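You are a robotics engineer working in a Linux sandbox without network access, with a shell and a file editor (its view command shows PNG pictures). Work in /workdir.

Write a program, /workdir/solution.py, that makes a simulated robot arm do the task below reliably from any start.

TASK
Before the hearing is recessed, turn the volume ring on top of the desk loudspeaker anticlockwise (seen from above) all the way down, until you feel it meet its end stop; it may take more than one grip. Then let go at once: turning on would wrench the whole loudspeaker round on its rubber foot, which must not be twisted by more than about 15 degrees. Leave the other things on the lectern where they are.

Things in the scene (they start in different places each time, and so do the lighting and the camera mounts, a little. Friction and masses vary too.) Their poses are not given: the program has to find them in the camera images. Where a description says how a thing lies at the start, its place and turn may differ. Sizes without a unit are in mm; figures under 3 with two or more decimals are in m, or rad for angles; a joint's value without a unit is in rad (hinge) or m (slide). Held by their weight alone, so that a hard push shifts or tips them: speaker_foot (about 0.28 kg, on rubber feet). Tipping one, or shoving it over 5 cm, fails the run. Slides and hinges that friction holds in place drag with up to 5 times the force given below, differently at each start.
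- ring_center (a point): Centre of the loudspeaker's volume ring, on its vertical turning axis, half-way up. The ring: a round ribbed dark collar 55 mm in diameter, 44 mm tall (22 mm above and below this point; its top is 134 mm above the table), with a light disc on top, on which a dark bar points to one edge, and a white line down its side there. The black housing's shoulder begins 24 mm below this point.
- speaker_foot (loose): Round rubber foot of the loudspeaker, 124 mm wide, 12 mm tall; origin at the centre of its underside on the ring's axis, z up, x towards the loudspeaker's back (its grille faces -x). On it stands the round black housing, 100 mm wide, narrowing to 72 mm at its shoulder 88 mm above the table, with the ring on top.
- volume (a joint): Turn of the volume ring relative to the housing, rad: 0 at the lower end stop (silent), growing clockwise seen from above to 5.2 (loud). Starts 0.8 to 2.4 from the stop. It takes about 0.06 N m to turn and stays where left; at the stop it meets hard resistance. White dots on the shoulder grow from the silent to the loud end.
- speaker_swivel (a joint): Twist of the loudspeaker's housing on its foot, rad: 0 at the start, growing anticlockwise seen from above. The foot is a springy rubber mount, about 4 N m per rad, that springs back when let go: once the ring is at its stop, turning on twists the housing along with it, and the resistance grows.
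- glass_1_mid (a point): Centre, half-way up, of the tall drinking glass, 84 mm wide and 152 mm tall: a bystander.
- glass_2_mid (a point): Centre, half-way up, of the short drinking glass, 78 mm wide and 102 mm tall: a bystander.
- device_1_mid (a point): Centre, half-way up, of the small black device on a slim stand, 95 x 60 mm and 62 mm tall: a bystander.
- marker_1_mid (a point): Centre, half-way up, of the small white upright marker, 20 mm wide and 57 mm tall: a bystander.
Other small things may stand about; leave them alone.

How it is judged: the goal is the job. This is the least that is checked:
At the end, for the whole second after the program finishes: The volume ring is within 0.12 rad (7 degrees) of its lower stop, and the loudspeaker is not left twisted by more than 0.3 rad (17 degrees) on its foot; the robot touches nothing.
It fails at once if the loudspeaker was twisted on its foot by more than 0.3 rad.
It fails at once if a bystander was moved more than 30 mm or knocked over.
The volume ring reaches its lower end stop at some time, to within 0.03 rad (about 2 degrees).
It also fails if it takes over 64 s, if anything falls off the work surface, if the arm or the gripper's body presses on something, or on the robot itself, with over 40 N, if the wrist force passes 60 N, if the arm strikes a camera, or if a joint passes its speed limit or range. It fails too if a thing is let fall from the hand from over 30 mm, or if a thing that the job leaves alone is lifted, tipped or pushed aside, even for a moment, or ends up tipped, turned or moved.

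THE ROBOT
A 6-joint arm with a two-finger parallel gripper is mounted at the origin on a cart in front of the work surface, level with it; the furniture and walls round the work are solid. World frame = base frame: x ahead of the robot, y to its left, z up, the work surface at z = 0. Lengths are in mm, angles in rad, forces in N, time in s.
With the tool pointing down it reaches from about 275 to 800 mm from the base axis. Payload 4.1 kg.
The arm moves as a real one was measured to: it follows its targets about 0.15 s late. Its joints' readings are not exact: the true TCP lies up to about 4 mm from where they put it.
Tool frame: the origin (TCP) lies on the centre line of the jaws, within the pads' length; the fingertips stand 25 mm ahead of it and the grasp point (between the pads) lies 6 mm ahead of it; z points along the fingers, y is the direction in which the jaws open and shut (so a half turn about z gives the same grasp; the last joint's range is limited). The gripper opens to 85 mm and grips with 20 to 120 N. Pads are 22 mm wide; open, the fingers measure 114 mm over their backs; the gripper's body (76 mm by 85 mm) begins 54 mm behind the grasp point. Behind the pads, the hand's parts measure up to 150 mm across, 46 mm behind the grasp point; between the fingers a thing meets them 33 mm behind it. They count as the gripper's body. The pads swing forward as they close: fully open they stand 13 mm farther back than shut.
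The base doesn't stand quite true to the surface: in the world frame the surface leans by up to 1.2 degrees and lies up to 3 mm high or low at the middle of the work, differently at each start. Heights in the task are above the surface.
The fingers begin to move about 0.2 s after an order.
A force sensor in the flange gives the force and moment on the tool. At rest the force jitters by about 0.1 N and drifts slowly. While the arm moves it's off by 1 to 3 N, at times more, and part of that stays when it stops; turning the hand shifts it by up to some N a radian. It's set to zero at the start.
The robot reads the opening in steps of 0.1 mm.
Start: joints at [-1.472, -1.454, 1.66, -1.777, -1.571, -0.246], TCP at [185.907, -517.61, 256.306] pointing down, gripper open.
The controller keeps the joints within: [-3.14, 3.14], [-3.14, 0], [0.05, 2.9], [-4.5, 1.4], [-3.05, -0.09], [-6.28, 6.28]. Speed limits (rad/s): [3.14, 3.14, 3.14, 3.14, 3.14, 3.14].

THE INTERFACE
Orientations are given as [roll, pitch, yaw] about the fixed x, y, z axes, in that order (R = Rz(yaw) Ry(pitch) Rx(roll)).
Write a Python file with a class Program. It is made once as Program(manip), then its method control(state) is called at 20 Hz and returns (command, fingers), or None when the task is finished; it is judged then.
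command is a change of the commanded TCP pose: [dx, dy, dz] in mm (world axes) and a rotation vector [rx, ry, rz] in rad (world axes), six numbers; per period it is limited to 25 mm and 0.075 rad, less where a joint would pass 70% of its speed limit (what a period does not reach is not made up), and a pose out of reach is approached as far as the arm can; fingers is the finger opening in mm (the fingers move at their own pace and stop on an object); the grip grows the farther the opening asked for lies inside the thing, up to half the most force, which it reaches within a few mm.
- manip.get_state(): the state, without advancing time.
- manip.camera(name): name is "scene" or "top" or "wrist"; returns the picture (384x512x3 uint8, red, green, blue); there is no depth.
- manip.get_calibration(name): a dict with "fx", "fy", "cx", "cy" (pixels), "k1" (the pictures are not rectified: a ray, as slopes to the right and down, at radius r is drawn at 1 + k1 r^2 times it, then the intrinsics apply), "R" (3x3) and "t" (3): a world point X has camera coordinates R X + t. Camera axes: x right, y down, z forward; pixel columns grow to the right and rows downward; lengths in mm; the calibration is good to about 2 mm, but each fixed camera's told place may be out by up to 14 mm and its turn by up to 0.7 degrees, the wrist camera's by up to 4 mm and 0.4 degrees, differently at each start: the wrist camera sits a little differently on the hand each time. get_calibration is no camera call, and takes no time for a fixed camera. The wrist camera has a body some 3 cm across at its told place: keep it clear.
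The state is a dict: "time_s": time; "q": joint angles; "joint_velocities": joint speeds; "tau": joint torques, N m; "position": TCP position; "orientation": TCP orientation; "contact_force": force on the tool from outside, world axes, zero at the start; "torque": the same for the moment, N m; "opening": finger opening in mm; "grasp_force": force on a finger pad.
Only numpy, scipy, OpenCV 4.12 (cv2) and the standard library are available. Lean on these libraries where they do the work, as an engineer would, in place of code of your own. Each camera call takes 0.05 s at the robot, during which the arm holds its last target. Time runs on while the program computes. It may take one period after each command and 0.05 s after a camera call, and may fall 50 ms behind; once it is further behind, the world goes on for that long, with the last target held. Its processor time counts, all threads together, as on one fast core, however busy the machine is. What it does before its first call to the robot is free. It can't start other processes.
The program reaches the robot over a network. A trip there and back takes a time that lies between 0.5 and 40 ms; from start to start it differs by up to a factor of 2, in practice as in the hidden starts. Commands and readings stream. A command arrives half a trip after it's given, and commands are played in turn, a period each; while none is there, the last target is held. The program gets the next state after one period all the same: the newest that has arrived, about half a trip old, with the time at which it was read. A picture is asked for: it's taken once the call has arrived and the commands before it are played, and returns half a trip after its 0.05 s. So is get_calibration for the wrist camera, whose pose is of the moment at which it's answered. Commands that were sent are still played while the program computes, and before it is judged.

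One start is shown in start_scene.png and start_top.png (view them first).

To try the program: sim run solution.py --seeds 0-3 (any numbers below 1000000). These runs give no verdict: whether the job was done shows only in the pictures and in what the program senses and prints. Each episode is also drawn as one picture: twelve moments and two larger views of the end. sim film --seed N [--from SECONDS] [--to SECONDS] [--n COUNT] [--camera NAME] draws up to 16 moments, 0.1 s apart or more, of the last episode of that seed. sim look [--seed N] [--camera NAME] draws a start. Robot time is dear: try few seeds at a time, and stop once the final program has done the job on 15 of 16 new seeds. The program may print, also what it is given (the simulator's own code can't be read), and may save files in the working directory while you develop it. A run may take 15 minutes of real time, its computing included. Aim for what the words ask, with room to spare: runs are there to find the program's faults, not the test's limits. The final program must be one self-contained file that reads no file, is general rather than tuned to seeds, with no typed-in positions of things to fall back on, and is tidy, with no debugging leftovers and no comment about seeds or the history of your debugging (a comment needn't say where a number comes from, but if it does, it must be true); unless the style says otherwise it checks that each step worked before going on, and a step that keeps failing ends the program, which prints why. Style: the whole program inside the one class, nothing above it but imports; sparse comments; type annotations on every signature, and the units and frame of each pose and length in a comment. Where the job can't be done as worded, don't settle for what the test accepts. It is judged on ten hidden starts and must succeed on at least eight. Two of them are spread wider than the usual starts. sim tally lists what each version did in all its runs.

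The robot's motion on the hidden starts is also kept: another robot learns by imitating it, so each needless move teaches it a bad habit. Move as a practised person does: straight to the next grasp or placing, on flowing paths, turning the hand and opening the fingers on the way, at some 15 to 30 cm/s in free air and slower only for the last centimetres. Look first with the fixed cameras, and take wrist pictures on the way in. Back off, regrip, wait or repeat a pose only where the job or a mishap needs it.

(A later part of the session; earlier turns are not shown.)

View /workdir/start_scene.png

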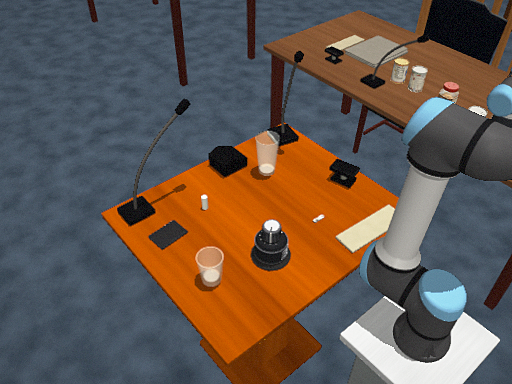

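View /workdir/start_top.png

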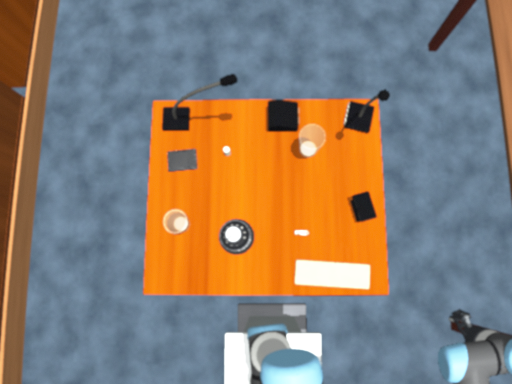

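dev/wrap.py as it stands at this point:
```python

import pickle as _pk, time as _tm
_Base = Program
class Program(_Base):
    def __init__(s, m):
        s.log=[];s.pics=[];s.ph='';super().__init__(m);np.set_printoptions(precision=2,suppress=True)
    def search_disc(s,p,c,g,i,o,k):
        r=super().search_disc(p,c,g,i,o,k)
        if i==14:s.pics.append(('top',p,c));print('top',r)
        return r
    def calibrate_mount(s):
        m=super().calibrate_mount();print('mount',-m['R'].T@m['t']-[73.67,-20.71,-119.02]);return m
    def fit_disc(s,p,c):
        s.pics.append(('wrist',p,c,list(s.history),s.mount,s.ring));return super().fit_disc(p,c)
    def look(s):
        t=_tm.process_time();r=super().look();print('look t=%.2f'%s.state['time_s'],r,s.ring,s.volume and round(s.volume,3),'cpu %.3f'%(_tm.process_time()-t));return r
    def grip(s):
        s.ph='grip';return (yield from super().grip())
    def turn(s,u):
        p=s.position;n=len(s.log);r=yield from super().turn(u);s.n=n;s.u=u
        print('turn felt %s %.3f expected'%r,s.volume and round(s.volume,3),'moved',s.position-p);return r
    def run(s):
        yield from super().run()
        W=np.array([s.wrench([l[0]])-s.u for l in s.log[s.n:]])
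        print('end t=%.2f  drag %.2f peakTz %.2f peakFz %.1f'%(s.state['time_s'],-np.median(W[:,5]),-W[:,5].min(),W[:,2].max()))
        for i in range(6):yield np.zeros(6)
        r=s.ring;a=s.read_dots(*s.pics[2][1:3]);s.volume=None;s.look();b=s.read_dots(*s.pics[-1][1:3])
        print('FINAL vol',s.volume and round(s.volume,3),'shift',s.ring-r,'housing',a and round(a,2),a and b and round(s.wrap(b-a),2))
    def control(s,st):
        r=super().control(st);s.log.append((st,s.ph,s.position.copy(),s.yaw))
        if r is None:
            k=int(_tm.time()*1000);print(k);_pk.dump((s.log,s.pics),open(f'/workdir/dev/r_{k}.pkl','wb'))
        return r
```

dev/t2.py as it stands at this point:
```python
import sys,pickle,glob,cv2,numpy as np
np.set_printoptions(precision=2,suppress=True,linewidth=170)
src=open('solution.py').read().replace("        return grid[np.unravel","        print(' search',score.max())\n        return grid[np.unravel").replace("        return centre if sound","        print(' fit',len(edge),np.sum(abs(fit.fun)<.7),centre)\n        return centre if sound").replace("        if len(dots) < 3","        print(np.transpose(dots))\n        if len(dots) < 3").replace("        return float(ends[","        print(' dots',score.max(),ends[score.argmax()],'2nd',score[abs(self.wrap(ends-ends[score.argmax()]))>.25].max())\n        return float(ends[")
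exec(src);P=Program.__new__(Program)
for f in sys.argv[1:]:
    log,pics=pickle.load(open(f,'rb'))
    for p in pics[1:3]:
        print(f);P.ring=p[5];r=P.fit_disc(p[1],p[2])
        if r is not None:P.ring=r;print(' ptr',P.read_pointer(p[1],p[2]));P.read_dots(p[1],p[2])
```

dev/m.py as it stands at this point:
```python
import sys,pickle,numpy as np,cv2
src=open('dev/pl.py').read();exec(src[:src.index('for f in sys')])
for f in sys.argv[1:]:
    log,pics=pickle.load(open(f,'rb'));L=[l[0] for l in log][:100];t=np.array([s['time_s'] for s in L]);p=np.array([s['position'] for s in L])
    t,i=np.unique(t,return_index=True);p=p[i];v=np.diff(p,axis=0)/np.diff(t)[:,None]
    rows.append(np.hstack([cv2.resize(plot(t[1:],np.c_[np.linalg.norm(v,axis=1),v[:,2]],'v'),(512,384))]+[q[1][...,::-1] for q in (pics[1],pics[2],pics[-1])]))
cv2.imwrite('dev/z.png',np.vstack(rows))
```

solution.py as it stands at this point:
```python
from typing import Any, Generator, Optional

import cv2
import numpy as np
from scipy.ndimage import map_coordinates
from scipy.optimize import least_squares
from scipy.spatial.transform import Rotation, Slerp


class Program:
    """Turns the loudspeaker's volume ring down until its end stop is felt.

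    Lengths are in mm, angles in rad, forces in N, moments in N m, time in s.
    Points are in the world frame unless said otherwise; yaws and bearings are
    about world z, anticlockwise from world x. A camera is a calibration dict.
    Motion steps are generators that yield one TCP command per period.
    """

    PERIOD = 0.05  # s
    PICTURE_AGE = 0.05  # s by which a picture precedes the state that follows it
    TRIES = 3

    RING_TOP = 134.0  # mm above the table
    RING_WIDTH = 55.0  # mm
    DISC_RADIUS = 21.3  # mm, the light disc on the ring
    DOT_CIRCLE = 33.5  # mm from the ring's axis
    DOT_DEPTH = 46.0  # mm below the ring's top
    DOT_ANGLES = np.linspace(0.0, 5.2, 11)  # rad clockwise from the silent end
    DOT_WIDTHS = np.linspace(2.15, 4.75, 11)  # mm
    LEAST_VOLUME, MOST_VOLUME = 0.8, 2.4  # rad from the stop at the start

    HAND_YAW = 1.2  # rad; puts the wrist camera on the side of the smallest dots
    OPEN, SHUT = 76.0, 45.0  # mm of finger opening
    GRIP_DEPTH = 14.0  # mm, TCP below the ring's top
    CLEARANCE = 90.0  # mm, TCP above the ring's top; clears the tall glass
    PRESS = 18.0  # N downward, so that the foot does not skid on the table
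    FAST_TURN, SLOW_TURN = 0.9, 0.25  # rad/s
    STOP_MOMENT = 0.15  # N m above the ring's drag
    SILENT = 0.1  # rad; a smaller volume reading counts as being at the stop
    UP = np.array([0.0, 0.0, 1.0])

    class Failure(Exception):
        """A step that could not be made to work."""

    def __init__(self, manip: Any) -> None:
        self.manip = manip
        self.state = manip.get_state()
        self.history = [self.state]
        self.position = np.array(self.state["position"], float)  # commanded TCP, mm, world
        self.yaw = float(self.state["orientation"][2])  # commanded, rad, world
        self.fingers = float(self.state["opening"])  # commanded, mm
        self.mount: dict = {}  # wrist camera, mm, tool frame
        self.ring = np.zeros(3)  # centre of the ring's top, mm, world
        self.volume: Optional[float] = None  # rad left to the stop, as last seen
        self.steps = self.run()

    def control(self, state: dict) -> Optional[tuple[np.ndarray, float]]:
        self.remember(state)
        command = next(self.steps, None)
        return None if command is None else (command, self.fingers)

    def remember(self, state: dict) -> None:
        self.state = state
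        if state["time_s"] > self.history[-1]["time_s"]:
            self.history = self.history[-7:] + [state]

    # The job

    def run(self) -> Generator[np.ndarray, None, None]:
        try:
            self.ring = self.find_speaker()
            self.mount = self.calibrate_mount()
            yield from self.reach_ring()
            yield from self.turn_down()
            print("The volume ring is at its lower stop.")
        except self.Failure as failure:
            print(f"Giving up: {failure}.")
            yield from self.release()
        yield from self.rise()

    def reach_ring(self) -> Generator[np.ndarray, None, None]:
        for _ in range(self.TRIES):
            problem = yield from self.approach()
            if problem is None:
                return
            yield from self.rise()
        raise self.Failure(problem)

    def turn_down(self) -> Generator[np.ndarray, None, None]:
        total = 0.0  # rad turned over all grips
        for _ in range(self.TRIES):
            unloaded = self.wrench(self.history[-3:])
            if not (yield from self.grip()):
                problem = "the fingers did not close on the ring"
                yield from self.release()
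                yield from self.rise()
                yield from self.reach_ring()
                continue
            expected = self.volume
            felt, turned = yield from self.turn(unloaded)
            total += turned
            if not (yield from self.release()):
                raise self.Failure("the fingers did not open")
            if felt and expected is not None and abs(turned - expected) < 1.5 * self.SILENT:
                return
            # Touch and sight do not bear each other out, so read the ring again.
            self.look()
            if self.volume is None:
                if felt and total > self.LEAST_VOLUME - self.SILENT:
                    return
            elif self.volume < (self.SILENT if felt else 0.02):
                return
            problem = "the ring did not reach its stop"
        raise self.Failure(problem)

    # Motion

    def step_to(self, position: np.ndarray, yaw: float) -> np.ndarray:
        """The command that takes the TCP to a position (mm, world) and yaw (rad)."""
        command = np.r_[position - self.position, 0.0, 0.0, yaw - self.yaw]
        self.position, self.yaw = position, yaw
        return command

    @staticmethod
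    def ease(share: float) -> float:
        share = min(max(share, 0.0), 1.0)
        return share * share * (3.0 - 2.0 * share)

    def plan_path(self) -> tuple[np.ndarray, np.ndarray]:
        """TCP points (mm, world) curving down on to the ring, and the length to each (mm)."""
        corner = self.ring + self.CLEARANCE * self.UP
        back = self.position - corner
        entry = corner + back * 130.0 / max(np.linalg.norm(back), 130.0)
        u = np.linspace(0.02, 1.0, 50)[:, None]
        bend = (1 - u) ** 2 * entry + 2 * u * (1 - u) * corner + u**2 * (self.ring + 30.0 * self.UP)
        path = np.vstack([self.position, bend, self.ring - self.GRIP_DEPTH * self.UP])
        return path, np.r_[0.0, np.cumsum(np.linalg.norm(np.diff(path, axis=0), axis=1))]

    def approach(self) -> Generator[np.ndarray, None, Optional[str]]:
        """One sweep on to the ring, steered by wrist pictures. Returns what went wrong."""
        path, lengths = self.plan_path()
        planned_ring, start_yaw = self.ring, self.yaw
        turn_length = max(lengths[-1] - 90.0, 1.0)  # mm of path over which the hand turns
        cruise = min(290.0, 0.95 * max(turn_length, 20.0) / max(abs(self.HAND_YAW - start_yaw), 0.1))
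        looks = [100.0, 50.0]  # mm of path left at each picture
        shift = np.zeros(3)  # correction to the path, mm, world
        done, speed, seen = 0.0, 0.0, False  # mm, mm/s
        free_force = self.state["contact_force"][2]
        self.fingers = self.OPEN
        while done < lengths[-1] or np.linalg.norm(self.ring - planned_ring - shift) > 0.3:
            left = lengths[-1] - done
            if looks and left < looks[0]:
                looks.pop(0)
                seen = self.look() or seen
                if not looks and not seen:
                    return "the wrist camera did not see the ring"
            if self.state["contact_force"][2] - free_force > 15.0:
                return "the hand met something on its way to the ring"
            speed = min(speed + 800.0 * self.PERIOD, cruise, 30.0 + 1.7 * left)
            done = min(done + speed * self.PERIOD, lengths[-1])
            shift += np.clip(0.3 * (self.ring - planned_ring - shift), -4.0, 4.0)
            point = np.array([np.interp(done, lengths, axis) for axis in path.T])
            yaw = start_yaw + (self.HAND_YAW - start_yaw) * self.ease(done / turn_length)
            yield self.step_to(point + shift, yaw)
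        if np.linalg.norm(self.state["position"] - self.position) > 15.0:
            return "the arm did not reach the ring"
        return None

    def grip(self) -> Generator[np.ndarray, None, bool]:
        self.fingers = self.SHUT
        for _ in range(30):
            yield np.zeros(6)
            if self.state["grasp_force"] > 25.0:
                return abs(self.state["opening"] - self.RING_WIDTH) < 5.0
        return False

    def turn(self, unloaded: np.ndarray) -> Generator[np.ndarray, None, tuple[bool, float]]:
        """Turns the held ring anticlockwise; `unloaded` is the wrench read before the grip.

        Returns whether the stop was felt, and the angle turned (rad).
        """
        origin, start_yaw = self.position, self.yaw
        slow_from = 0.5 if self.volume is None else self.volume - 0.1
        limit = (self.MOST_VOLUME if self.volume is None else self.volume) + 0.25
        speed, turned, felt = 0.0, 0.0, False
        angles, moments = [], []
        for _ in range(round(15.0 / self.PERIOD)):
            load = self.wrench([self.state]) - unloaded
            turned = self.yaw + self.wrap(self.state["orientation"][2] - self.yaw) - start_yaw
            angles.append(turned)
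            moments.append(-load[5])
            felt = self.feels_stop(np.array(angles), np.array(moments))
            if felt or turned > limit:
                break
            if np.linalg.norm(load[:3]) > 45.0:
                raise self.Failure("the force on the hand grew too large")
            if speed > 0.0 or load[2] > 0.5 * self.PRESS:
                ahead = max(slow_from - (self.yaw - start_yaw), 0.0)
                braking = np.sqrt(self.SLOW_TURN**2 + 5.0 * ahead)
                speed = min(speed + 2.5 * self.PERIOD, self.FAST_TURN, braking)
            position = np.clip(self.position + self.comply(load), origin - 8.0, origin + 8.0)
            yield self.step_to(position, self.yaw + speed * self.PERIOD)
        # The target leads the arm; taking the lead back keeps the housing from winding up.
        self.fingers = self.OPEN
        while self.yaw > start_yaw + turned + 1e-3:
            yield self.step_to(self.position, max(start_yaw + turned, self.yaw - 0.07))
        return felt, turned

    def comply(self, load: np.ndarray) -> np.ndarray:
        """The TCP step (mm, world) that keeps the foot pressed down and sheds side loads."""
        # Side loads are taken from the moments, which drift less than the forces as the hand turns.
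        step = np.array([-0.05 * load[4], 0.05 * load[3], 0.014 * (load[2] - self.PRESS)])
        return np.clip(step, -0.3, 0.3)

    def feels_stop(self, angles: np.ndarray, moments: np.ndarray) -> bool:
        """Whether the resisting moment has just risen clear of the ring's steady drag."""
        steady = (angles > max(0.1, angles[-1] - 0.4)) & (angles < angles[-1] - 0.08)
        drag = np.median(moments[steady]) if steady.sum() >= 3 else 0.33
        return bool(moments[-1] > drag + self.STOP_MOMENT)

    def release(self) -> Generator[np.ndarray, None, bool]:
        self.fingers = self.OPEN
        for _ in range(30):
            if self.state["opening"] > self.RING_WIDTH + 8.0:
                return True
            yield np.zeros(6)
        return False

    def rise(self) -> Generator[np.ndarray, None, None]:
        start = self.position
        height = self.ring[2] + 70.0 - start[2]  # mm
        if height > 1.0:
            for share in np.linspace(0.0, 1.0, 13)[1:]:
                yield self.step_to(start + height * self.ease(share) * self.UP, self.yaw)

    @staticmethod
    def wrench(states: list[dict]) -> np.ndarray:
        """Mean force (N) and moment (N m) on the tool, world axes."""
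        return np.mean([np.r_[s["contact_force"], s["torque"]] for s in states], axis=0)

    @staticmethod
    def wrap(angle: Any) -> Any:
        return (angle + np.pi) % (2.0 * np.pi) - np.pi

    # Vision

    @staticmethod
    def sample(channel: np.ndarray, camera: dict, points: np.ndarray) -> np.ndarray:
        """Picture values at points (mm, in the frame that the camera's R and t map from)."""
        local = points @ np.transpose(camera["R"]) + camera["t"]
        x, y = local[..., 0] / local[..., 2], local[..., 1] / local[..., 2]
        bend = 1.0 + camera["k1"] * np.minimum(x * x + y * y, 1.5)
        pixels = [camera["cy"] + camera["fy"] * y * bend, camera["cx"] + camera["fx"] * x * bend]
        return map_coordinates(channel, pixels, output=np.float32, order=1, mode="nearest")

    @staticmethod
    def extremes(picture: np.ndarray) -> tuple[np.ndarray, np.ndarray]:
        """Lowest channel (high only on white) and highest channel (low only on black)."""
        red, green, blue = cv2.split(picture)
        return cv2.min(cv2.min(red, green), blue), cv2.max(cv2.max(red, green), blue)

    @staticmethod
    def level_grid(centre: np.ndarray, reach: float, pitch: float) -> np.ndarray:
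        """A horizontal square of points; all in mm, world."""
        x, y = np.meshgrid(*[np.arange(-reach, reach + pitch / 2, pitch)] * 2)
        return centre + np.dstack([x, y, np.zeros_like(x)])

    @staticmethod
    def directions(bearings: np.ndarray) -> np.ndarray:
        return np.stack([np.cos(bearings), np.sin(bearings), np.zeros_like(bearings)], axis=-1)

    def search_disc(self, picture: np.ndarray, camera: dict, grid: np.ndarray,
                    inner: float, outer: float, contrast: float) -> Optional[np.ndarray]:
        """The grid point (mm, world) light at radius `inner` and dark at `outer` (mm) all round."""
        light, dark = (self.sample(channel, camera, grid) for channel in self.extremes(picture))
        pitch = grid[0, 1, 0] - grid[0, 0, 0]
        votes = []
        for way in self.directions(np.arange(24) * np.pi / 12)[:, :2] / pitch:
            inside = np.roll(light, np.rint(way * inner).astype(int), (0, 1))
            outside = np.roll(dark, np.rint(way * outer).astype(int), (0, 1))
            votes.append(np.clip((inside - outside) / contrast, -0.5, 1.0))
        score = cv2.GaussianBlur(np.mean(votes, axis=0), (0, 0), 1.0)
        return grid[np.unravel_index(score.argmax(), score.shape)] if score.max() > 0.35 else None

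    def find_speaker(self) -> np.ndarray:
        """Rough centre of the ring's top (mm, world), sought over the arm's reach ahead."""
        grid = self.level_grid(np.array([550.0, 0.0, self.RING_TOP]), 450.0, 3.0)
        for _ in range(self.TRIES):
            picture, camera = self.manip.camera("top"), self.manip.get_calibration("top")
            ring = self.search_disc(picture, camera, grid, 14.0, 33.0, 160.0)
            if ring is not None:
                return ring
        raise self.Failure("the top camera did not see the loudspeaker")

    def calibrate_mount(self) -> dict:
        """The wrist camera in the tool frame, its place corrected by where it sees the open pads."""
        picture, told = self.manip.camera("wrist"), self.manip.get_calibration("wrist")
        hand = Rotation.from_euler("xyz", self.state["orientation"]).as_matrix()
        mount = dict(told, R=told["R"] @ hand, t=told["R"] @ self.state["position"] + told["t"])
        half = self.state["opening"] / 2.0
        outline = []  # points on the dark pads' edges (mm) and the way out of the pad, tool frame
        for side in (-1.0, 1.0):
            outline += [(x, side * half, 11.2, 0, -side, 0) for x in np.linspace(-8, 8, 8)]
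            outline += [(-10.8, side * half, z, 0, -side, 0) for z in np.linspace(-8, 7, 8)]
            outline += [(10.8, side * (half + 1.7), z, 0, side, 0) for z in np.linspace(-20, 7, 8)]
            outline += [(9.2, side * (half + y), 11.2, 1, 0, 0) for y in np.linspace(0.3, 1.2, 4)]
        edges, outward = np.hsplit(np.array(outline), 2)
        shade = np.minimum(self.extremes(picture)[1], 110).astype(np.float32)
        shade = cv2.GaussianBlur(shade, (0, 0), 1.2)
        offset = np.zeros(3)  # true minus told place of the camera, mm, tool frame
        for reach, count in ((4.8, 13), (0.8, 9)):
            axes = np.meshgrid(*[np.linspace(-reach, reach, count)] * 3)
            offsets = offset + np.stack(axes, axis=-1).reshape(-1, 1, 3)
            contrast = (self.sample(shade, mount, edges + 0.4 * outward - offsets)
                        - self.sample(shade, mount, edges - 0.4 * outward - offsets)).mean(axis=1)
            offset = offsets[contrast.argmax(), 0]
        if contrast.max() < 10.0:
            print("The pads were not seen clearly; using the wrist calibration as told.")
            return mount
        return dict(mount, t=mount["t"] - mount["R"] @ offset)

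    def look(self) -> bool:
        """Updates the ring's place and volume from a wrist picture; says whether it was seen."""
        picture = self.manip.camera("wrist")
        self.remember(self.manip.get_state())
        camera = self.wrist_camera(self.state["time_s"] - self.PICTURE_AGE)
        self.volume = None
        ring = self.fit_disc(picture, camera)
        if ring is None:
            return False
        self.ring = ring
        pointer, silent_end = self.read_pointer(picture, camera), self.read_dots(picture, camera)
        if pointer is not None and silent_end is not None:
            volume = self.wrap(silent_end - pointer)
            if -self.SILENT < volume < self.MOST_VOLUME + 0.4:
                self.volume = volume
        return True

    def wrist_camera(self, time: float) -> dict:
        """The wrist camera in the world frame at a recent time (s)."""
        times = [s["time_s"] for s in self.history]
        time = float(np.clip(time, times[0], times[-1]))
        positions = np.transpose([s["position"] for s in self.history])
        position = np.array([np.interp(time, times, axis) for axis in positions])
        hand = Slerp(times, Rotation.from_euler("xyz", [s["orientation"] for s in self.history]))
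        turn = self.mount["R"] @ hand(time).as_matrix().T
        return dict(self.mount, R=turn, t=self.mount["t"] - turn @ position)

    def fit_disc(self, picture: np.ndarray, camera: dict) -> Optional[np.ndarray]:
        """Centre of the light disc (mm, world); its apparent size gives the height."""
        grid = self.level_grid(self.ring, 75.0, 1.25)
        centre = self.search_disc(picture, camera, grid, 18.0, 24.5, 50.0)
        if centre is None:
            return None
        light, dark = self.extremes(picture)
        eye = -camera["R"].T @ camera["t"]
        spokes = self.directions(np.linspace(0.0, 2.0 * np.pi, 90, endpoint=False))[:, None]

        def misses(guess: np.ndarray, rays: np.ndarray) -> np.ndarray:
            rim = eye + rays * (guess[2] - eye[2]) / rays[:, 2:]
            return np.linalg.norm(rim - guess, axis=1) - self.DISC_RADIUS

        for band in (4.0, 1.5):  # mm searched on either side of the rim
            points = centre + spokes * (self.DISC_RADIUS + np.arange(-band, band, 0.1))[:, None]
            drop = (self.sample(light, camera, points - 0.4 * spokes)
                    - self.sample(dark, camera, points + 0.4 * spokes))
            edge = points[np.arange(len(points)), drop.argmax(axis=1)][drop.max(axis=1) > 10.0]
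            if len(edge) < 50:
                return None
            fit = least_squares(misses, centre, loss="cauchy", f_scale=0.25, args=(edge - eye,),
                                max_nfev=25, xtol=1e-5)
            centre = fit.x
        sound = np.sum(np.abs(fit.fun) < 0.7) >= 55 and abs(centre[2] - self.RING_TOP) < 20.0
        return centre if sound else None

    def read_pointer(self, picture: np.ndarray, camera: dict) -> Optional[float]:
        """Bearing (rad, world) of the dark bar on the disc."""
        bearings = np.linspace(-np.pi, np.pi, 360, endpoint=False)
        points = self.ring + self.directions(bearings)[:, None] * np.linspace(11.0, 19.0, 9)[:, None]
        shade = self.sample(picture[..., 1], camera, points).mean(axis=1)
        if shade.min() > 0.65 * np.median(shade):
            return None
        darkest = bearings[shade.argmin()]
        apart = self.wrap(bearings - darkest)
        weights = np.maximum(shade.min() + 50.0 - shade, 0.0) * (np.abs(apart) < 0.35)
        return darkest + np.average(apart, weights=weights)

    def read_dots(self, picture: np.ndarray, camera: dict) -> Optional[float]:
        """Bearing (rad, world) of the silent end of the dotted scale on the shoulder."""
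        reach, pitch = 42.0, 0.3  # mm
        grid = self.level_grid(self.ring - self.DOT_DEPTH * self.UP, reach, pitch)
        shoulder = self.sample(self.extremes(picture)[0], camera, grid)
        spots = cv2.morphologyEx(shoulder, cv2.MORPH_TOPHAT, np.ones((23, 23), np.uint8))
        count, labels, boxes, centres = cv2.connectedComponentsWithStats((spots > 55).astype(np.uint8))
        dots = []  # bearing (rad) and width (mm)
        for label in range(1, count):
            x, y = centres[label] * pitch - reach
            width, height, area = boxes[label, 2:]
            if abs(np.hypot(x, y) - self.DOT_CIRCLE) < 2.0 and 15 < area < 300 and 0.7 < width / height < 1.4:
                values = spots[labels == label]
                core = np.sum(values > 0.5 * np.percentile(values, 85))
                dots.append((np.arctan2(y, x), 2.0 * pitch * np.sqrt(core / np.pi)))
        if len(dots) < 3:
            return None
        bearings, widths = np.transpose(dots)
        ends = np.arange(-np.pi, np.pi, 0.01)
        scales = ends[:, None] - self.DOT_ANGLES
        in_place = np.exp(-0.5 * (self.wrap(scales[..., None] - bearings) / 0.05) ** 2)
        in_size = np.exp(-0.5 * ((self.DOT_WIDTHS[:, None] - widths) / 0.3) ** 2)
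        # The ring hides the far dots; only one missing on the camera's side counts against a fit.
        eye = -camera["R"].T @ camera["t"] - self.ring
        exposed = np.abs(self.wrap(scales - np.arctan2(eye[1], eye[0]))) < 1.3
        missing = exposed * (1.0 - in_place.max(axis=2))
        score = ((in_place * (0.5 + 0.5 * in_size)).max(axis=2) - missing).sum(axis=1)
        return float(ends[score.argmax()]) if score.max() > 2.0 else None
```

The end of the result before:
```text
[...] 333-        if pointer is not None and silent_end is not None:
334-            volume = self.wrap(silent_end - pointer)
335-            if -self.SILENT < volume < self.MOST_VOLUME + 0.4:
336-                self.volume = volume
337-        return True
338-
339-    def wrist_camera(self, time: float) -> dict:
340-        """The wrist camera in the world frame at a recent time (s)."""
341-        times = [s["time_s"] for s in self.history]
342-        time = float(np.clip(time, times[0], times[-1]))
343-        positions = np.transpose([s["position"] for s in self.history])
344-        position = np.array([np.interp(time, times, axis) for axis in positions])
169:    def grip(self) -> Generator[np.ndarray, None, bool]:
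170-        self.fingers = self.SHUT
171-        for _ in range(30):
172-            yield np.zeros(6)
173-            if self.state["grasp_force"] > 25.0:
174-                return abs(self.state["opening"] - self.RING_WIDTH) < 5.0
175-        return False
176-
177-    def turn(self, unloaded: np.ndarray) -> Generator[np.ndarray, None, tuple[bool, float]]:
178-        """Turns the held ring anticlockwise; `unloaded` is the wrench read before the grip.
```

```bash
cd /workdir; set -e; python3 - <<'E'
s=open('solution.py').read()
def R(a,b):
    global s
    assert s.count(a)==1,a;s=s.replace(a,b)
a=s.index("    def look(self)");b=s.index("    def wrist_camera")
s=s[:a]+'''    def look(self, read_scale: bool = False) -> tuple[bool, bool]:
        """Updates the ring's place, and if asked its volume, from a wrist picture.

        Returns whether the ring was seen, and whether sharply enough to fit its rim.
        """
        picture = self.manip.camera("wrist")
        self.remember(self.manip.get_state())
        camera = self.wrist_camera(self.state["time_s"] - self.PICTURE_AGE)
        self.volume = None
        grid = self.level_grid(self.ring, 75.0, 1.25)
        rough = self.search_disc(picture, camera, grid, 18.0, 24.5, 50.0)
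        if rough is None:
            return False, False
        fitted = self.fit_disc(picture, camera, rough)
        self.ring = rough if fitted is None else fitted
        if read_scale and fitted is not None:
            self.volume = self.read_volume(picture, camera)
        return True, fitted is not None

'''+s[b:]
a=s.index("    def fit_disc");b=s.index("        light, dark = self.extremes(picture)\n")
s=s[:a]+'''    def fit_disc(self, picture: np.ndarray, camera: dict, centre: np.ndarray) -> Optional[np.ndarray]:
        """Refines the centre of the light disc (mm, world); its apparent size gives the height."""
'''+s[b:]
R("    def read_pointer(",'''    def read_volume(self, picture: np.ndarray, camera: dict) -> Optional[float]:
        """Angle (rad) from the ring's pointer, anticlockwise, to the silent end of the scale."""
        pointer, silent_end = self.read_pointer(picture, camera), self.read_dots(picture, camera)
        if pointer is None or silent_end is None:
            return None
        volume = self.wrap(silent_end - pointer)
        return volume if -self.SILENT < volume < self.MOST_VOLUME + 0.6 else None

    def read_pointer(''')
a=s.index("        if shade.min() > 0.65");b=s.index("        return darkest +")
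s=s[:a]+'''        dip = black_tophat(shade, size=45, mode="wrap")
        if dip.max() < 30.0:
            return None
        darkest = bearings[shade.argmin()]
        apart = self.wrap(bearings - darkest)
        weights = np.maximum(shade.min() + 25.0 - shade, 0.0) * (np.abs(apart) < 0.35)
'''+s[b:]
R("import map_coordinates","import black_tophat, map_coordinates")
R('''            if abs(np.hypot(x, y) - self.DOT_CIRCLE) < 2.0 and 15 < area < 300 and 0.7 < width / height < 1.4:''','''            on_scale = abs(np.hypot(x, y) - self.DOT_CIRCLE) < 2.0
            if on_scale and 15 < area < 300 and 0.6 < width / height < 1.65:''')
R("looks = [100.0, 50.0]  # mm of path left at each picture","looks = [100.0, 48.0, 24.0]  # mm of path left at each picture; the last is a spare")
R('''                seen = self.look() or seen
                if not looks and not seen:
                    return "the wrist camera did not see the ring"
''','''                found, sharp = self.look()
                seen = seen or found
                if len(looks) == 1 and not seen:
                    return "the wrist camera did not see the ring"
                if len(looks) == 1 and sharp:
                    looks.clear()
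''')
R('''        for _ in range(30):
            yield np.zeros(6)
            if self.state["grasp''','''        for tick in range(30):
            if tick == 2:  # the arm has all but settled and the fingers have yet to move
                self.look(read_scale=True)
            yield np.zeros(6)
            if self.state["grasp''')
R("            self.look()\n            if self.volume","            self.look(read_scale=True)\n            if self.volume")
R("self.history[-3:]","self.history[-2:]")
R("else self.volume) + 0.25","else self.volume) + 0.7")
R("0.9, 0.25  #","0.9, 0.3  #");R("STOP_MOMENT = 0.15","STOP_MOMENT = 0.12")
open('solution.py','w').write(s)
s=open('dev/wrap.py').read()
R("def fit_disc(s,p,c):","def fit_disc(s,p,c,r):");R("s.mount,s.ring));return super().fit_disc(p,c)","s.mount,r));return super().fit_disc(p,c,r)")
R("def look(s):","def read_dots(s,p,c):\n        r=super().read_dots(p,c);s.__dict__.setdefault('ends',[]).append((r,s.ring));return r\n    def look(s,read_scale=False):");R("super().look()","super().look(read_scale)")
R("r=s.ring;a=s.read_dots(*s.pics[2][1:3]);s.volume=None;s.look();b=s.read_dots(*s.pics[-1][1:3])","s.look(True);a,r=s.ends[0];b=s.ends[-1][0]")
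open('dev/wrap.py','w').write(s)
E
sed -i 's/pics\[1:3\]/pics[3:4]/;s/P.fit_disc(p\[1\],p\[2\])/P.fit_disc(p[1],p[2],p[5])/' dev/t2.py; sed -i 's/pics\[1\],pics\[2\]/pics[2],pics[3]/' dev/m.py
rm dev/r_*; cat solution.py dev/wrap.py > dbg.py; sim run dbg.py --seeds 15-18; python3 dev/t2.py dev/r_*; python3 dev/m.py dev/r_*
```

View /workdir/dev/z.png

```text
seed 15: ran (9.81 s)
  peaks (forces smoothed over 0.04 s; joint_speed as a share of its limit): {'wrist_N': 19.59, 'joint_speed': 0.28}
  printed:
    top [502. 126. 134.]
    mount [-0.81  3.79  4.  ]
    look t=2.88 (True, False) [505.75 122.25 134.  ] None cpu 0.024
    look t=3.28 (True, True) [504.5  122.15 136.06] None cpu 0.019
    look t=4.20 (True, True) [504.02 119.71 132.43] 1.74 cpu 0.029
    turn felt True 1.764 expected 1.74 moved [-2.23 -0.28 -1.13]
    The volume ring is at its lower stop.
    end t=8.15  drag 0.09 peakTz 0.29 peakFz 19.1
    look t=8.51 (True, True) [505.62 120.11 133.15] 0.004 cpu 0.048
    FINAL vol 0.004 shift [1.6  0.4  0.72] housing 1.82 0.01
    1799217908940
seed 16: ran (9.65 s)
  peaks (forces smoothed over 0.04 s; joint_speed as a share of its limit): {'wrist_N': 18.89, 'joint_speed': 0.3}
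  printed:
    top [436.  27. 134.]
    mount [1.99 1.   3.59]
    look t=2.83 (True, True) [445.75  35.8  137.02] None cpu 0.017
    look t=3.23 (True, True) [445.02  36.44 137.78] None cpu 0.018
    look t=4.09 (True, True) [444.73  36.96 138.26] 1.799 cpu 0.033
    turn felt True 1.848 expected 1.799 moved [-2.12 -0.39 -1.26]
    The volume ring is at its lower stop.
    end t=7.99  drag 0.04 peakTz 0.26 peakFz 18.7
    look t=8.35 (True, True) [445.03  36.58 137.87] 0.017 cpu 0.043
    FINAL vol 0.017 shift [ 0.29 -0.38 -0.39] housing 2.68 0.02
    1799217905350
seed 17: ran (9.21 s)
  peaks (forces smoothed over 0.04 s; joint_speed as a share of its limit): {'wrist_N': 18.38, 'joint_speed': 0.28}
  printed:
    top [529.  36. 134.]
    mount [-2.4  1.   4. ]
    look t=2.88 (True, True) [546.39  24.89 135.15] None cpu 0.018
    look t=3.23 (True, True) [545.67  25.38 135.07] None cpu 0.018
    look t=4.15 (True, True) [545.09  25.25 134.76] 1.119 cpu 0.041
    turn felt True 1.245 expected 1.119 moved [-0.64  1.   -1.48]
    The volume ring is at its lower stop.
    end t=7.55  drag 0.27 peakTz 0.48 peakFz 18.9
    look t=7.91 (True, True) [546.19  25.96 135.66] -0.019 cpu 0.034
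    FINAL vol -0.019 shift [1.1  0.71 0.9 ] housing 2.69 0.03
    1799217901146
seed 18: ran (10.27 s)
  peaks (forces smoothed over 0.04 s; joint_speed as a share of its limit): {'wrist_N': 19.11, 'joint_speed': 0.29}
  printed:
    top [535.  39. 134.]
    mount [ 2.19 -0.4   4.  ]
    look t=2.88 (True, True) [535.31  30.97 140.86] None cpu 0.027
    look t=3.25 (True, True) [534.36  27.86 134.22] None cpu 0.016
    look t=4.16 (True, True) [533.68  27.23 135.32] 2.378 cpu 0.031
    turn felt True 2.400 expected 2.378 moved [-1.04 -1.65 -1.46]
    The volume ring is at its lower stop.
    end t=8.61  drag 0.11 peakTz 0.34 peakFz 19.4
    look t=8.97 (True, True) [534.38  26.23 136.19] 0.023 cpu 0.035
    FINAL vol 0.023 shift [ 0.69 -1.    0.87] housing 2.34 0.06
    1799217909079
seed 15 drawn, picture: /workdir/pics/film_20_15.png
seed 16 drawn, picture: /workdir/pics/film_20_16.png
seed 17 drawn, picture: /workdir/pics/film_20_17.png
seed 18 drawn, picture: /workdir/pics/film_20_18.png
4 run
dev/r_1799217901146.pkl
 fit 89 89 [545.09  25.25 134.76]
 ptr 1.5697126843051539
[[0.12 2.68 0.63 2.16 1.14 1.65]
 [3.53 2.19 3.25 2.42 3.01 2.83]]
 dots 5.53157035696711 2.6884073464100826 2nd 5.1469430694169915
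dev/r_1799217905350.pkl
 fit 88 88 [444.73  36.96 138.26]
 ptr 0.8797872770510087
[[0.06 2.7  0.59 2.17 1.11 1.64]
 [3.39 2.17 3.32 2.27 3.01 2.56]]
 dots 5.596629424795261 2.678407346410083 2nd 4.716219776732768
dev/r_1799217908940.pkl
 fit 88 88 [504.02 119.71 132.43]
 ptr 0.07878319149331636
[[2.89 0.27 0.79 1.81 1.3 ]
 [5.04 2.97 2.53 2.06 2.37]]
 dots 4.5804031961219795 1.8184073464101012 2nd 2.1286445169567054
dev/r_1799217909079.pkl
 fit 88 88 [533.68  27.23 135.32]
 ptr -0.039738263782213165
[[0.26 0.78 2.33 1.29 1.81]
 [3.25 2.85 2.14 2.79 2.53]]
 dots 4.838569128875449 2.33840734641009 2nd 4.3430139916225325
```

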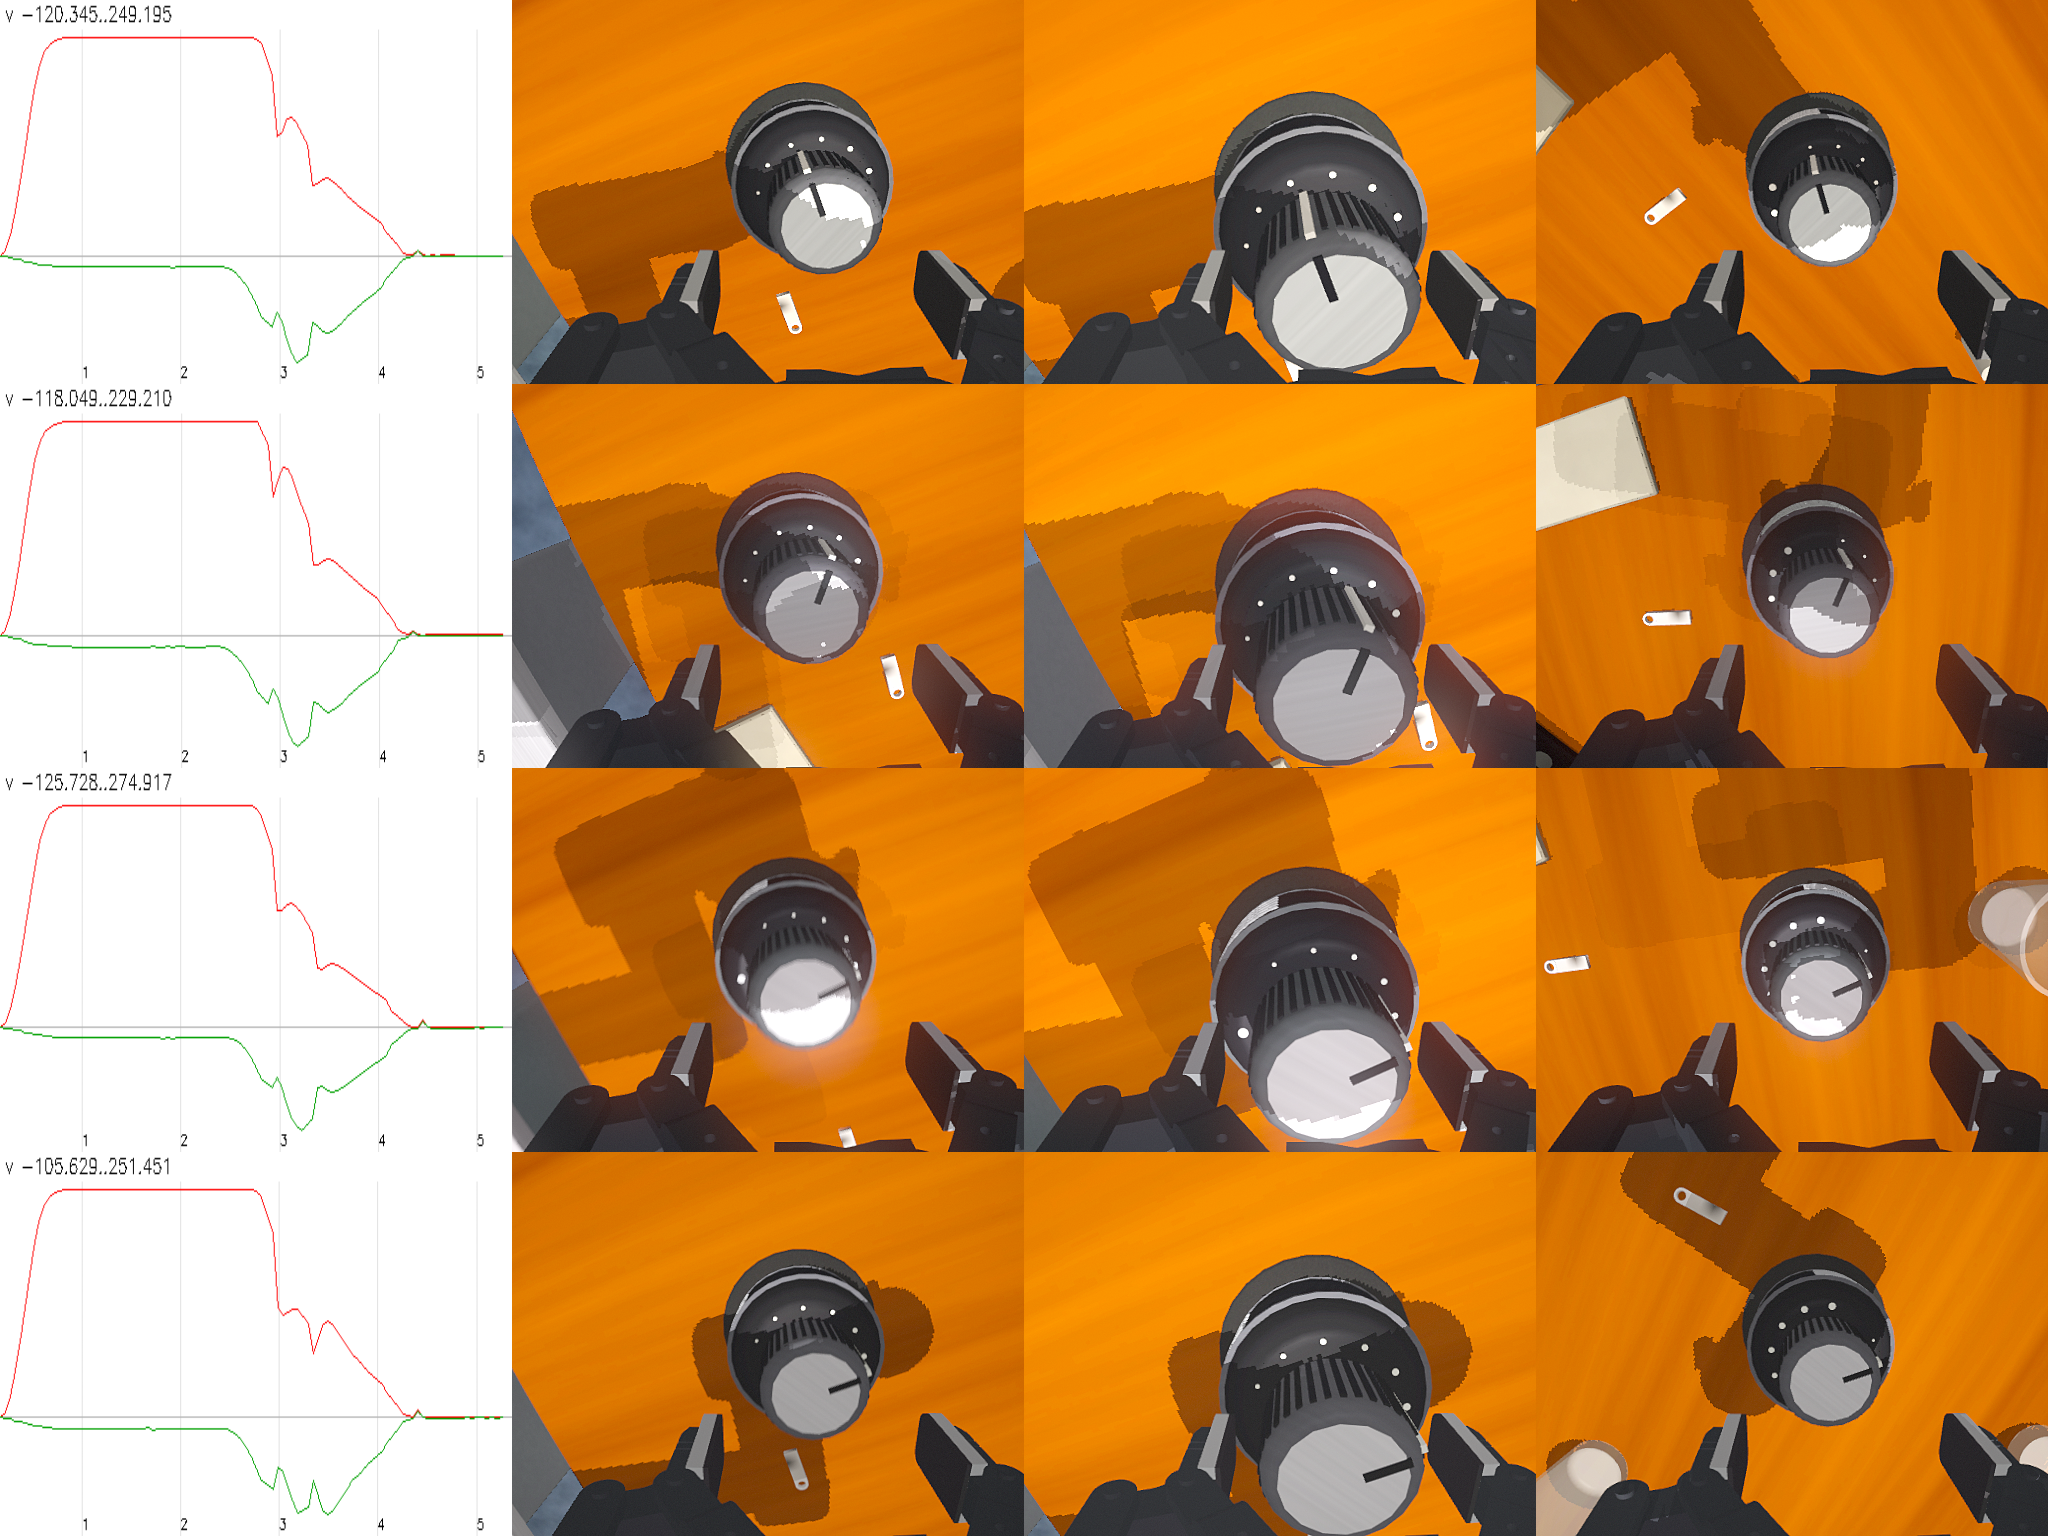

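```bash
cd /workdir; set -e; python3 - <<'E'
s=open('solution.py').read()
a=s.index("    def turn_down");b=s.index("    # Motion\n")
t=s[a:b].replace("None, None]:\n",'None, float]:\n        """Grips, turns and lets go until the ring is at its stop. Returns the turn (rad)."""\n').replace("return\n","return total\n").replace("0.0  # rad turned over all grips","0.0")
s=s[:a]+t+s[b:]
s=s.replace('''            yield from self.turn_down()
            print("The volume ring is at its lower stop.")''','''            turned = yield from self.turn_down()
            print(f"The volume ring is at its lower stop after a turn of {turned:.2f} rad.")''')
open('solution.py','w').write(s)
E
sed -n 1,245p solution.py; sim run solution.py --seeds 100-107
```

```text
from typing import Any, Generator, Optional

import cv2
import numpy as np
from scipy.ndimage import black_tophat, map_coordinates
from scipy.optimize import least_squares
from scipy.spatial.transform import Rotation, Slerp


class Program:
    """Turns the loudspeaker's volume ring down until its end stop is felt.

    Lengths are in mm, angles in rad, forces in N, moments in N m, time in s.
    Points are in the world frame unless said otherwise; yaws and bearings are
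    about world z, anticlockwise from world x. A camera is a calibration dict.
    Motion steps are generators that yield one TCP command per period.
    """

    PERIOD = 0.05  # s
    PICTURE_AGE = 0.05  # s by which a picture precedes the state that follows it
    TRIES = 3

    RING_TOP = 134.0  # mm above the table
    RING_WIDTH = 55.0  # mm
    DISC_RADIUS = 21.3  # mm, the light disc on the ring
    DOT_CIRCLE = 33.5  # mm from the ring's axis
    DOT_DEPTH = 46.0  # mm below the ring's top
    DOT_ANGLES = np.linspace(0.0, 5.2, 11)  # rad clockwise from the silent end
    DOT_WIDTHS = np.linspace(2.15, 4.75, 11)  # mm
    LEAST_VOLUME, MOST_VOLUME = 0.8, 2.4  # rad from the stop at the start

    HAND_YAW = 1.2  # rad; puts the wrist camera on the side of the smallest dots
    OPEN, SHUT = 76.0, 45.0  # mm of finger opening
    GRIP_DEPTH = 14.0  # mm, TCP below the ring's top
    CLEARANCE = 90.0  # mm, TCP above the ring's top; clears the tall glass
    PRESS = 18.0  # N downward, so that the foot does not skid on the table
    FAST_TURN, SLOW_TURN = 0.9, 0.3  # rad/s
    STOP_MOMENT = 0.12  # N m above the ring's drag
    SILENT = 0.1  # rad; a smaller volume reading counts as being at the stop
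    UP = np.array([0.0, 0.0, 1.0])

    class Failure(Exception):
        """A step that could not be made to work."""

    def __init__(self, manip: Any) -> None:
        self.manip = manip
        self.state = manip.get_state()
        self.history = [self.state]
        self.position = np.array(self.state["position"], float)  # commanded TCP, mm, world
        self.yaw = float(self.state["orientation"][2])  # commanded, rad, world
        self.fingers = float(self.state["opening"])  # commanded, mm
        self.mount: dict = {}  # wrist camera, mm, tool frame
        self.ring = np.zeros(3)  # centre of the ring's top, mm, world
        self.volume: Optional[float] = None  # rad left to the stop, as last seen
        self.steps = self.run()

    def control(self, state: dict) -> Optional[tuple[np.ndarray, float]]:
        self.remember(state)
        command = next(self.steps, None)
        return None if command is None else (command, self.fingers)

    def remember(self, state: dict) -> None:
        self.state = state
        if state["time_s"] > self.history[-1]["time_s"]:
            self.history = self.history[-7:] + [state]

    # The job

    def run(self) -> Generator[np.ndarray, None, None]:
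        try:
            self.ring = self.find_speaker()
            self.mount = self.calibrate_mount()
            yield from self.reach_ring()
            turned = yield from self.turn_down()
            print(f"The volume ring is at its lower stop after a turn of {turned:.2f} rad.")
        except self.Failure as failure:
            print(f"Giving up: {failure}.")
            yield from self.release()
        yield from self.rise()

    def reach_ring(self) -> Generator[np.ndarray, None, None]:
        for _ in range(self.TRIES):
            problem = yield from self.approach()
            if problem is None:
                return
            yield from self.rise()
        raise self.Failure(problem)

    def turn_down(self) -> Generator[np.ndarray, None, float]:
        """Grips, turns and lets go until the ring is at its stop. Returns the turn (rad)."""
        total = 0.0
        for _ in range(self.TRIES):
            unloaded = self.wrench(self.history[-2:])
            if not (yield from self.grip()):
                problem = "the fingers did not close on the ring"
                yield from self.release()
                yield from self.rise()
                yield from self.reach_ring()
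                continue
            expected = self.volume
            felt, turned = yield from self.turn(unloaded)
            total += turned
            if not (yield from self.release()):
                raise self.Failure("the fingers did not open")
            if felt and expected is not None and abs(turned - expected) < 1.5 * self.SILENT:
                return total
            # Touch and sight do not bear each other out, so read the ring again.
            self.look(read_scale=True)
            if self.volume is None:
                if felt and total > self.LEAST_VOLUME - self.SILENT:
                    return total
            elif self.volume < (self.SILENT if felt else 0.02):
                return total
            problem = "the ring did not reach its stop"
        raise self.Failure(problem)

    # Motion

    def step_to(self, position: np.ndarray, yaw: float) -> np.ndarray:
        """The command that takes the TCP to a position (mm, world) and yaw (rad)."""
        command = np.r_[position - self.position, 0.0, 0.0, yaw - self.yaw]
        self.position, self.yaw = position, yaw
        return command

    @staticmethod
    def ease(share: float) -> float:
        share = min(max(share, 0.0), 1.0)
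        return share * share * (3.0 - 2.0 * share)

    def plan_path(self) -> tuple[np.ndarray, np.ndarray]:
        """TCP points (mm, world) curving down on to the ring, and the length to each (mm)."""
        corner = self.ring + self.CLEARANCE * self.UP
        back = self.position - corner
        entry = corner + back * 130.0 / max(np.linalg.norm(back), 130.0)
        u = np.linspace(0.02, 1.0, 50)[:, None]
        bend = (1 - u) ** 2 * entry + 2 * u * (1 - u) * corner + u**2 * (self.ring + 30.0 * self.UP)
        path = np.vstack([self.position, bend, self.ring - self.GRIP_DEPTH * self.UP])
        return path, np.r_[0.0, np.cumsum(np.linalg.norm(np.diff(path, axis=0), axis=1))]

    def approach(self) -> Generator[np.ndarray, None, Optional[str]]:
        """One sweep on to the ring, steered by wrist pictures. Returns what went wrong."""
        path, lengths = self.plan_path()
        planned_ring, start_yaw = self.ring, self.yaw
        turn_length = max(lengths[-1] - 90.0, 1.0)  # mm of path over which the hand turns
        cruise = min(290.0, 0.95 * max(turn_length, 20.0) / max(abs(self.HAND_YAW - start_yaw), 0.1))
        looks = [100.0, 48.0, 24.0]  # mm of path left at each picture; the last is a spare
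        shift = np.zeros(3)  # correction to the path, mm, world
        done, speed, seen = 0.0, 0.0, False  # mm, mm/s
        free_force = self.state["contact_force"][2]
        self.fingers = self.OPEN
        while done < lengths[-1] or np.linalg.norm(self.ring - planned_ring - shift) > 0.3:
            left = lengths[-1] - done
            if looks and left < looks[0]:
                looks.pop(0)
                found, sharp = self.look()
                seen = seen or found
                if len(looks) == 1 and not seen:
                    return "the wrist camera did not see the ring"
                if len(looks) == 1 and sharp:
                    looks.clear()
            if self.state["contact_force"][2] - free_force > 15.0:
                return "the hand met something on its way to the ring"
            speed = min(speed + 800.0 * self.PERIOD, cruise, 30.0 + 1.7 * left)
            done = min(done + speed * self.PERIOD, lengths[-1])
            shift += np.clip(0.3 * (self.ring - planned_ring - shift), -4.0, 4.0)
            point = np.array([np.interp(done, lengths, axis) for axis in path.T])
            yaw = start_yaw + (self.HAND_YAW - start_yaw) * self.ease(done / turn_length)
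            yield self.step_to(point + shift, yaw)
        if np.linalg.norm(self.state["position"] - self.position) > 15.0:
            return "the arm did not reach the ring"
        return None

    def grip(self) -> Generator[np.ndarray, None, bool]:
        self.fingers = self.SHUT
        for tick in range(30):
            if tick == 2:  # the arm has all but settled and the fingers have yet to move
                self.look(read_scale=True)
            yield np.zeros(6)
            if self.state["grasp_force"] > 25.0:
                return abs(self.state["opening"] - self.RING_WIDTH) < 5.0
        return False

    def turn(self, unloaded: np.ndarray) -> Generator[np.ndarray, None, tuple[bool, float]]:
        """Turns the held ring anticlockwise; `unloaded` is the wrench read before the grip.

        Returns whether the stop was felt, and the angle turned (rad).
        """
        origin, start_yaw = self.position, self.yaw
        slow_from = 0.5 if self.volume is None else self.volume - 0.1
        limit = (self.MOST_VOLUME if self.volume is None else self.volume) + 0.7
        speed, turned, felt = 0.0, 0.0, False
        angles, moments = [], []
        for _ in range(round(15.0 / self.PERIOD)):
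            load = self.wrench([self.state]) - unloaded
            turned = self.yaw + self.wrap(self.state["orientation"][2] - self.yaw) - start_yaw
            angles.append(turned)
            moments.append(-load[5])
            felt = self.feels_stop(np.array(angles), np.array(moments))
            if felt or turned > limit:
                break
            if np.linalg.norm(load[:3]) > 45.0:
                raise self.Failure("the force on the hand grew too large")
            if speed > 0.0 or load[2] > 0.5 * self.PRESS:
                ahead = max(slow_from - (self.yaw - start_yaw), 0.0)
                braking = np.sqrt(self.SLOW_TURN**2 + 5.0 * ahead)
                speed = min(speed + 2.5 * self.PERIOD, self.FAST_TURN, braking)
            position = np.clip(self.position + self.comply(load), origin - 8.0, origin + 8.0)
            yield self.step_to(position, self.yaw + speed * self.PERIOD)
        # The target leads the arm; taking the lead back keeps the housing from winding up.
        self.fingers = self.OPEN
        while self.yaw > start_yaw + turned + 1e-3:
            yield self.step_to(self.position, max(start_yaw + turned, self.yaw - 0.07))
        return felt, turned

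    def comply(self, load: np.ndarray) -> np.ndarray:
        """The TCP step (mm, world) that keeps the foot pressed down and sheds side loads."""
        # Side loads are taken from the moments, which drift less than the forces as the hand turns.
        step = np.array([-0.05 * load[4], 0.05 * load[3], 0.014 * (load[2] - self.PRESS)])
        return np.clip(step, -0.3, 0.3)

    def feels_stop(self, angles: np.ndarray, moments: np.ndarray) -> bool:
        """Whether the resisting moment has just risen clear of the ring's steady drag."""
        steady = (angles > max(0.1, angles[-1] - 0.4)) & (angles < angles[-1] - 0.08)
        drag = np.median(moments[steady]) if steady.sum() >= 3 else 0.33
        return bool(moments[-1] > drag + self.STOP_MOMENT)

    def release(self) -> Generator[np.ndarray, None, bool]:
        self.fingers = self.OPEN
        for _ in range(30):
            if self.state["opening"] > self.RING_WIDTH + 8.0:
                return True
            yield np.zeros(6)
        return False

    def rise(self) -> Generator[np.ndarray, None, None]:
        start = self.position
        height = self.ring[2] + 70.0 - start[2]  # mm
        if height > 1.0:
            for share in np.linspace(0.0, 1.0, 13)[1:]:
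                yield self.step_to(start + height * self.ease(share) * self.UP, self.yaw)

    @staticmethod
    def wrench(states: list[dict]) -> np.ndarray:
        """Mean force (N) and moment (N m) on the tool, world axes."""
        return np.mean([np.r_[s["contact_force"], s["torque"]] for s in states], axis=0)
seed 100: ran (10.11 s, 0.05 s of it while the program computed)
  peaks (forces smoothed over 0.04 s; joint_speed as a share of its limit): {'wrist_N': 20.22, 'joint_speed': 0.3}
  printed:
    The volume ring is at its lower stop after a turn of 2.47 rad.
seed 101: ran (9.26 s)
  peaks (forces smoothed over 0.04 s; joint_speed as a share of its limit): {'wrist_N': 18.67, 'joint_speed': 0.29}
  printed:
    The volume ring is at its lower stop after a turn of 1.39 rad.
seed 102: ran (9.66 s)
  peaks (forces smoothed over 0.04 s; joint_speed as a share of its limit): {'wrist_N': 18.76, 'joint_speed': 0.28}
  printed:
    The volume ring is at its lower stop after a turn of 1.99 rad.
seed 103: ran (10.01 s, 0.05 s of it while the program computed)
  peaks (forces smoothed over 0.04 s; joint_speed as a share of its limit): {'wrist_N': 18.66, 'joint_speed': 0.32}
  printed:
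    The volume ring is at its lower stop after a turn of 2.29 rad.
seed 104: ran (9.36 s)
  peaks (forces smoothed over 0.04 s; joint_speed as a share of its limit): {'wrist_N': 17.8, 'joint_speed': 0.28}
  printed:
    The volume ring is at its lower stop after a turn of 1.50 rad.
seed 105: ran (9.12 s)
  peaks (forces smoothed over 0.04 s; joint_speed as a share of its limit): {'wrist_N': 17.91, 'joint_speed': 0.28}
  printed:
    The volume ring is at its lower stop after a turn of 1.49 rad.
seed 106: ran (10.21 s)
  peaks (forces smoothed over 0.04 s; joint_speed as a share of its limit): {'wrist_N': 18.29, 'joint_speed': 0.28}
  printed:
    The volume ring is at its lower stop after a turn of 2.43 rad.
seed 107: ran (9.25 s)
  peaks (forces smoothed over 0.04 s; joint_speed as a share of its limit): {'wrist_N': 18.33, 'joint_speed': 0.31}
  printed:
    The volume ring is at its lower stop after a turn of 1.65 rad.
seed 100 drawn, picture: /workdir/pics/film_28_100.png
seed 101 drawn, picture: /workdir/pics/film_28_101.png
seed 102 drawn, picture: /workdir/pics/film_28_102.png
seed 103 drawn, picture: /workdir/pics/film_28_103.png
seed 104 drawn, picture: /workdir/pics/film_28_104.png
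seed 105 drawn, picture: /workdir/pics/film_28_105.png
seed 106 drawn, picture: /workdir/pics/film_28_106.png
seed 107 drawn, picture: /workdir/pics/film_28_107.png
8 run
```

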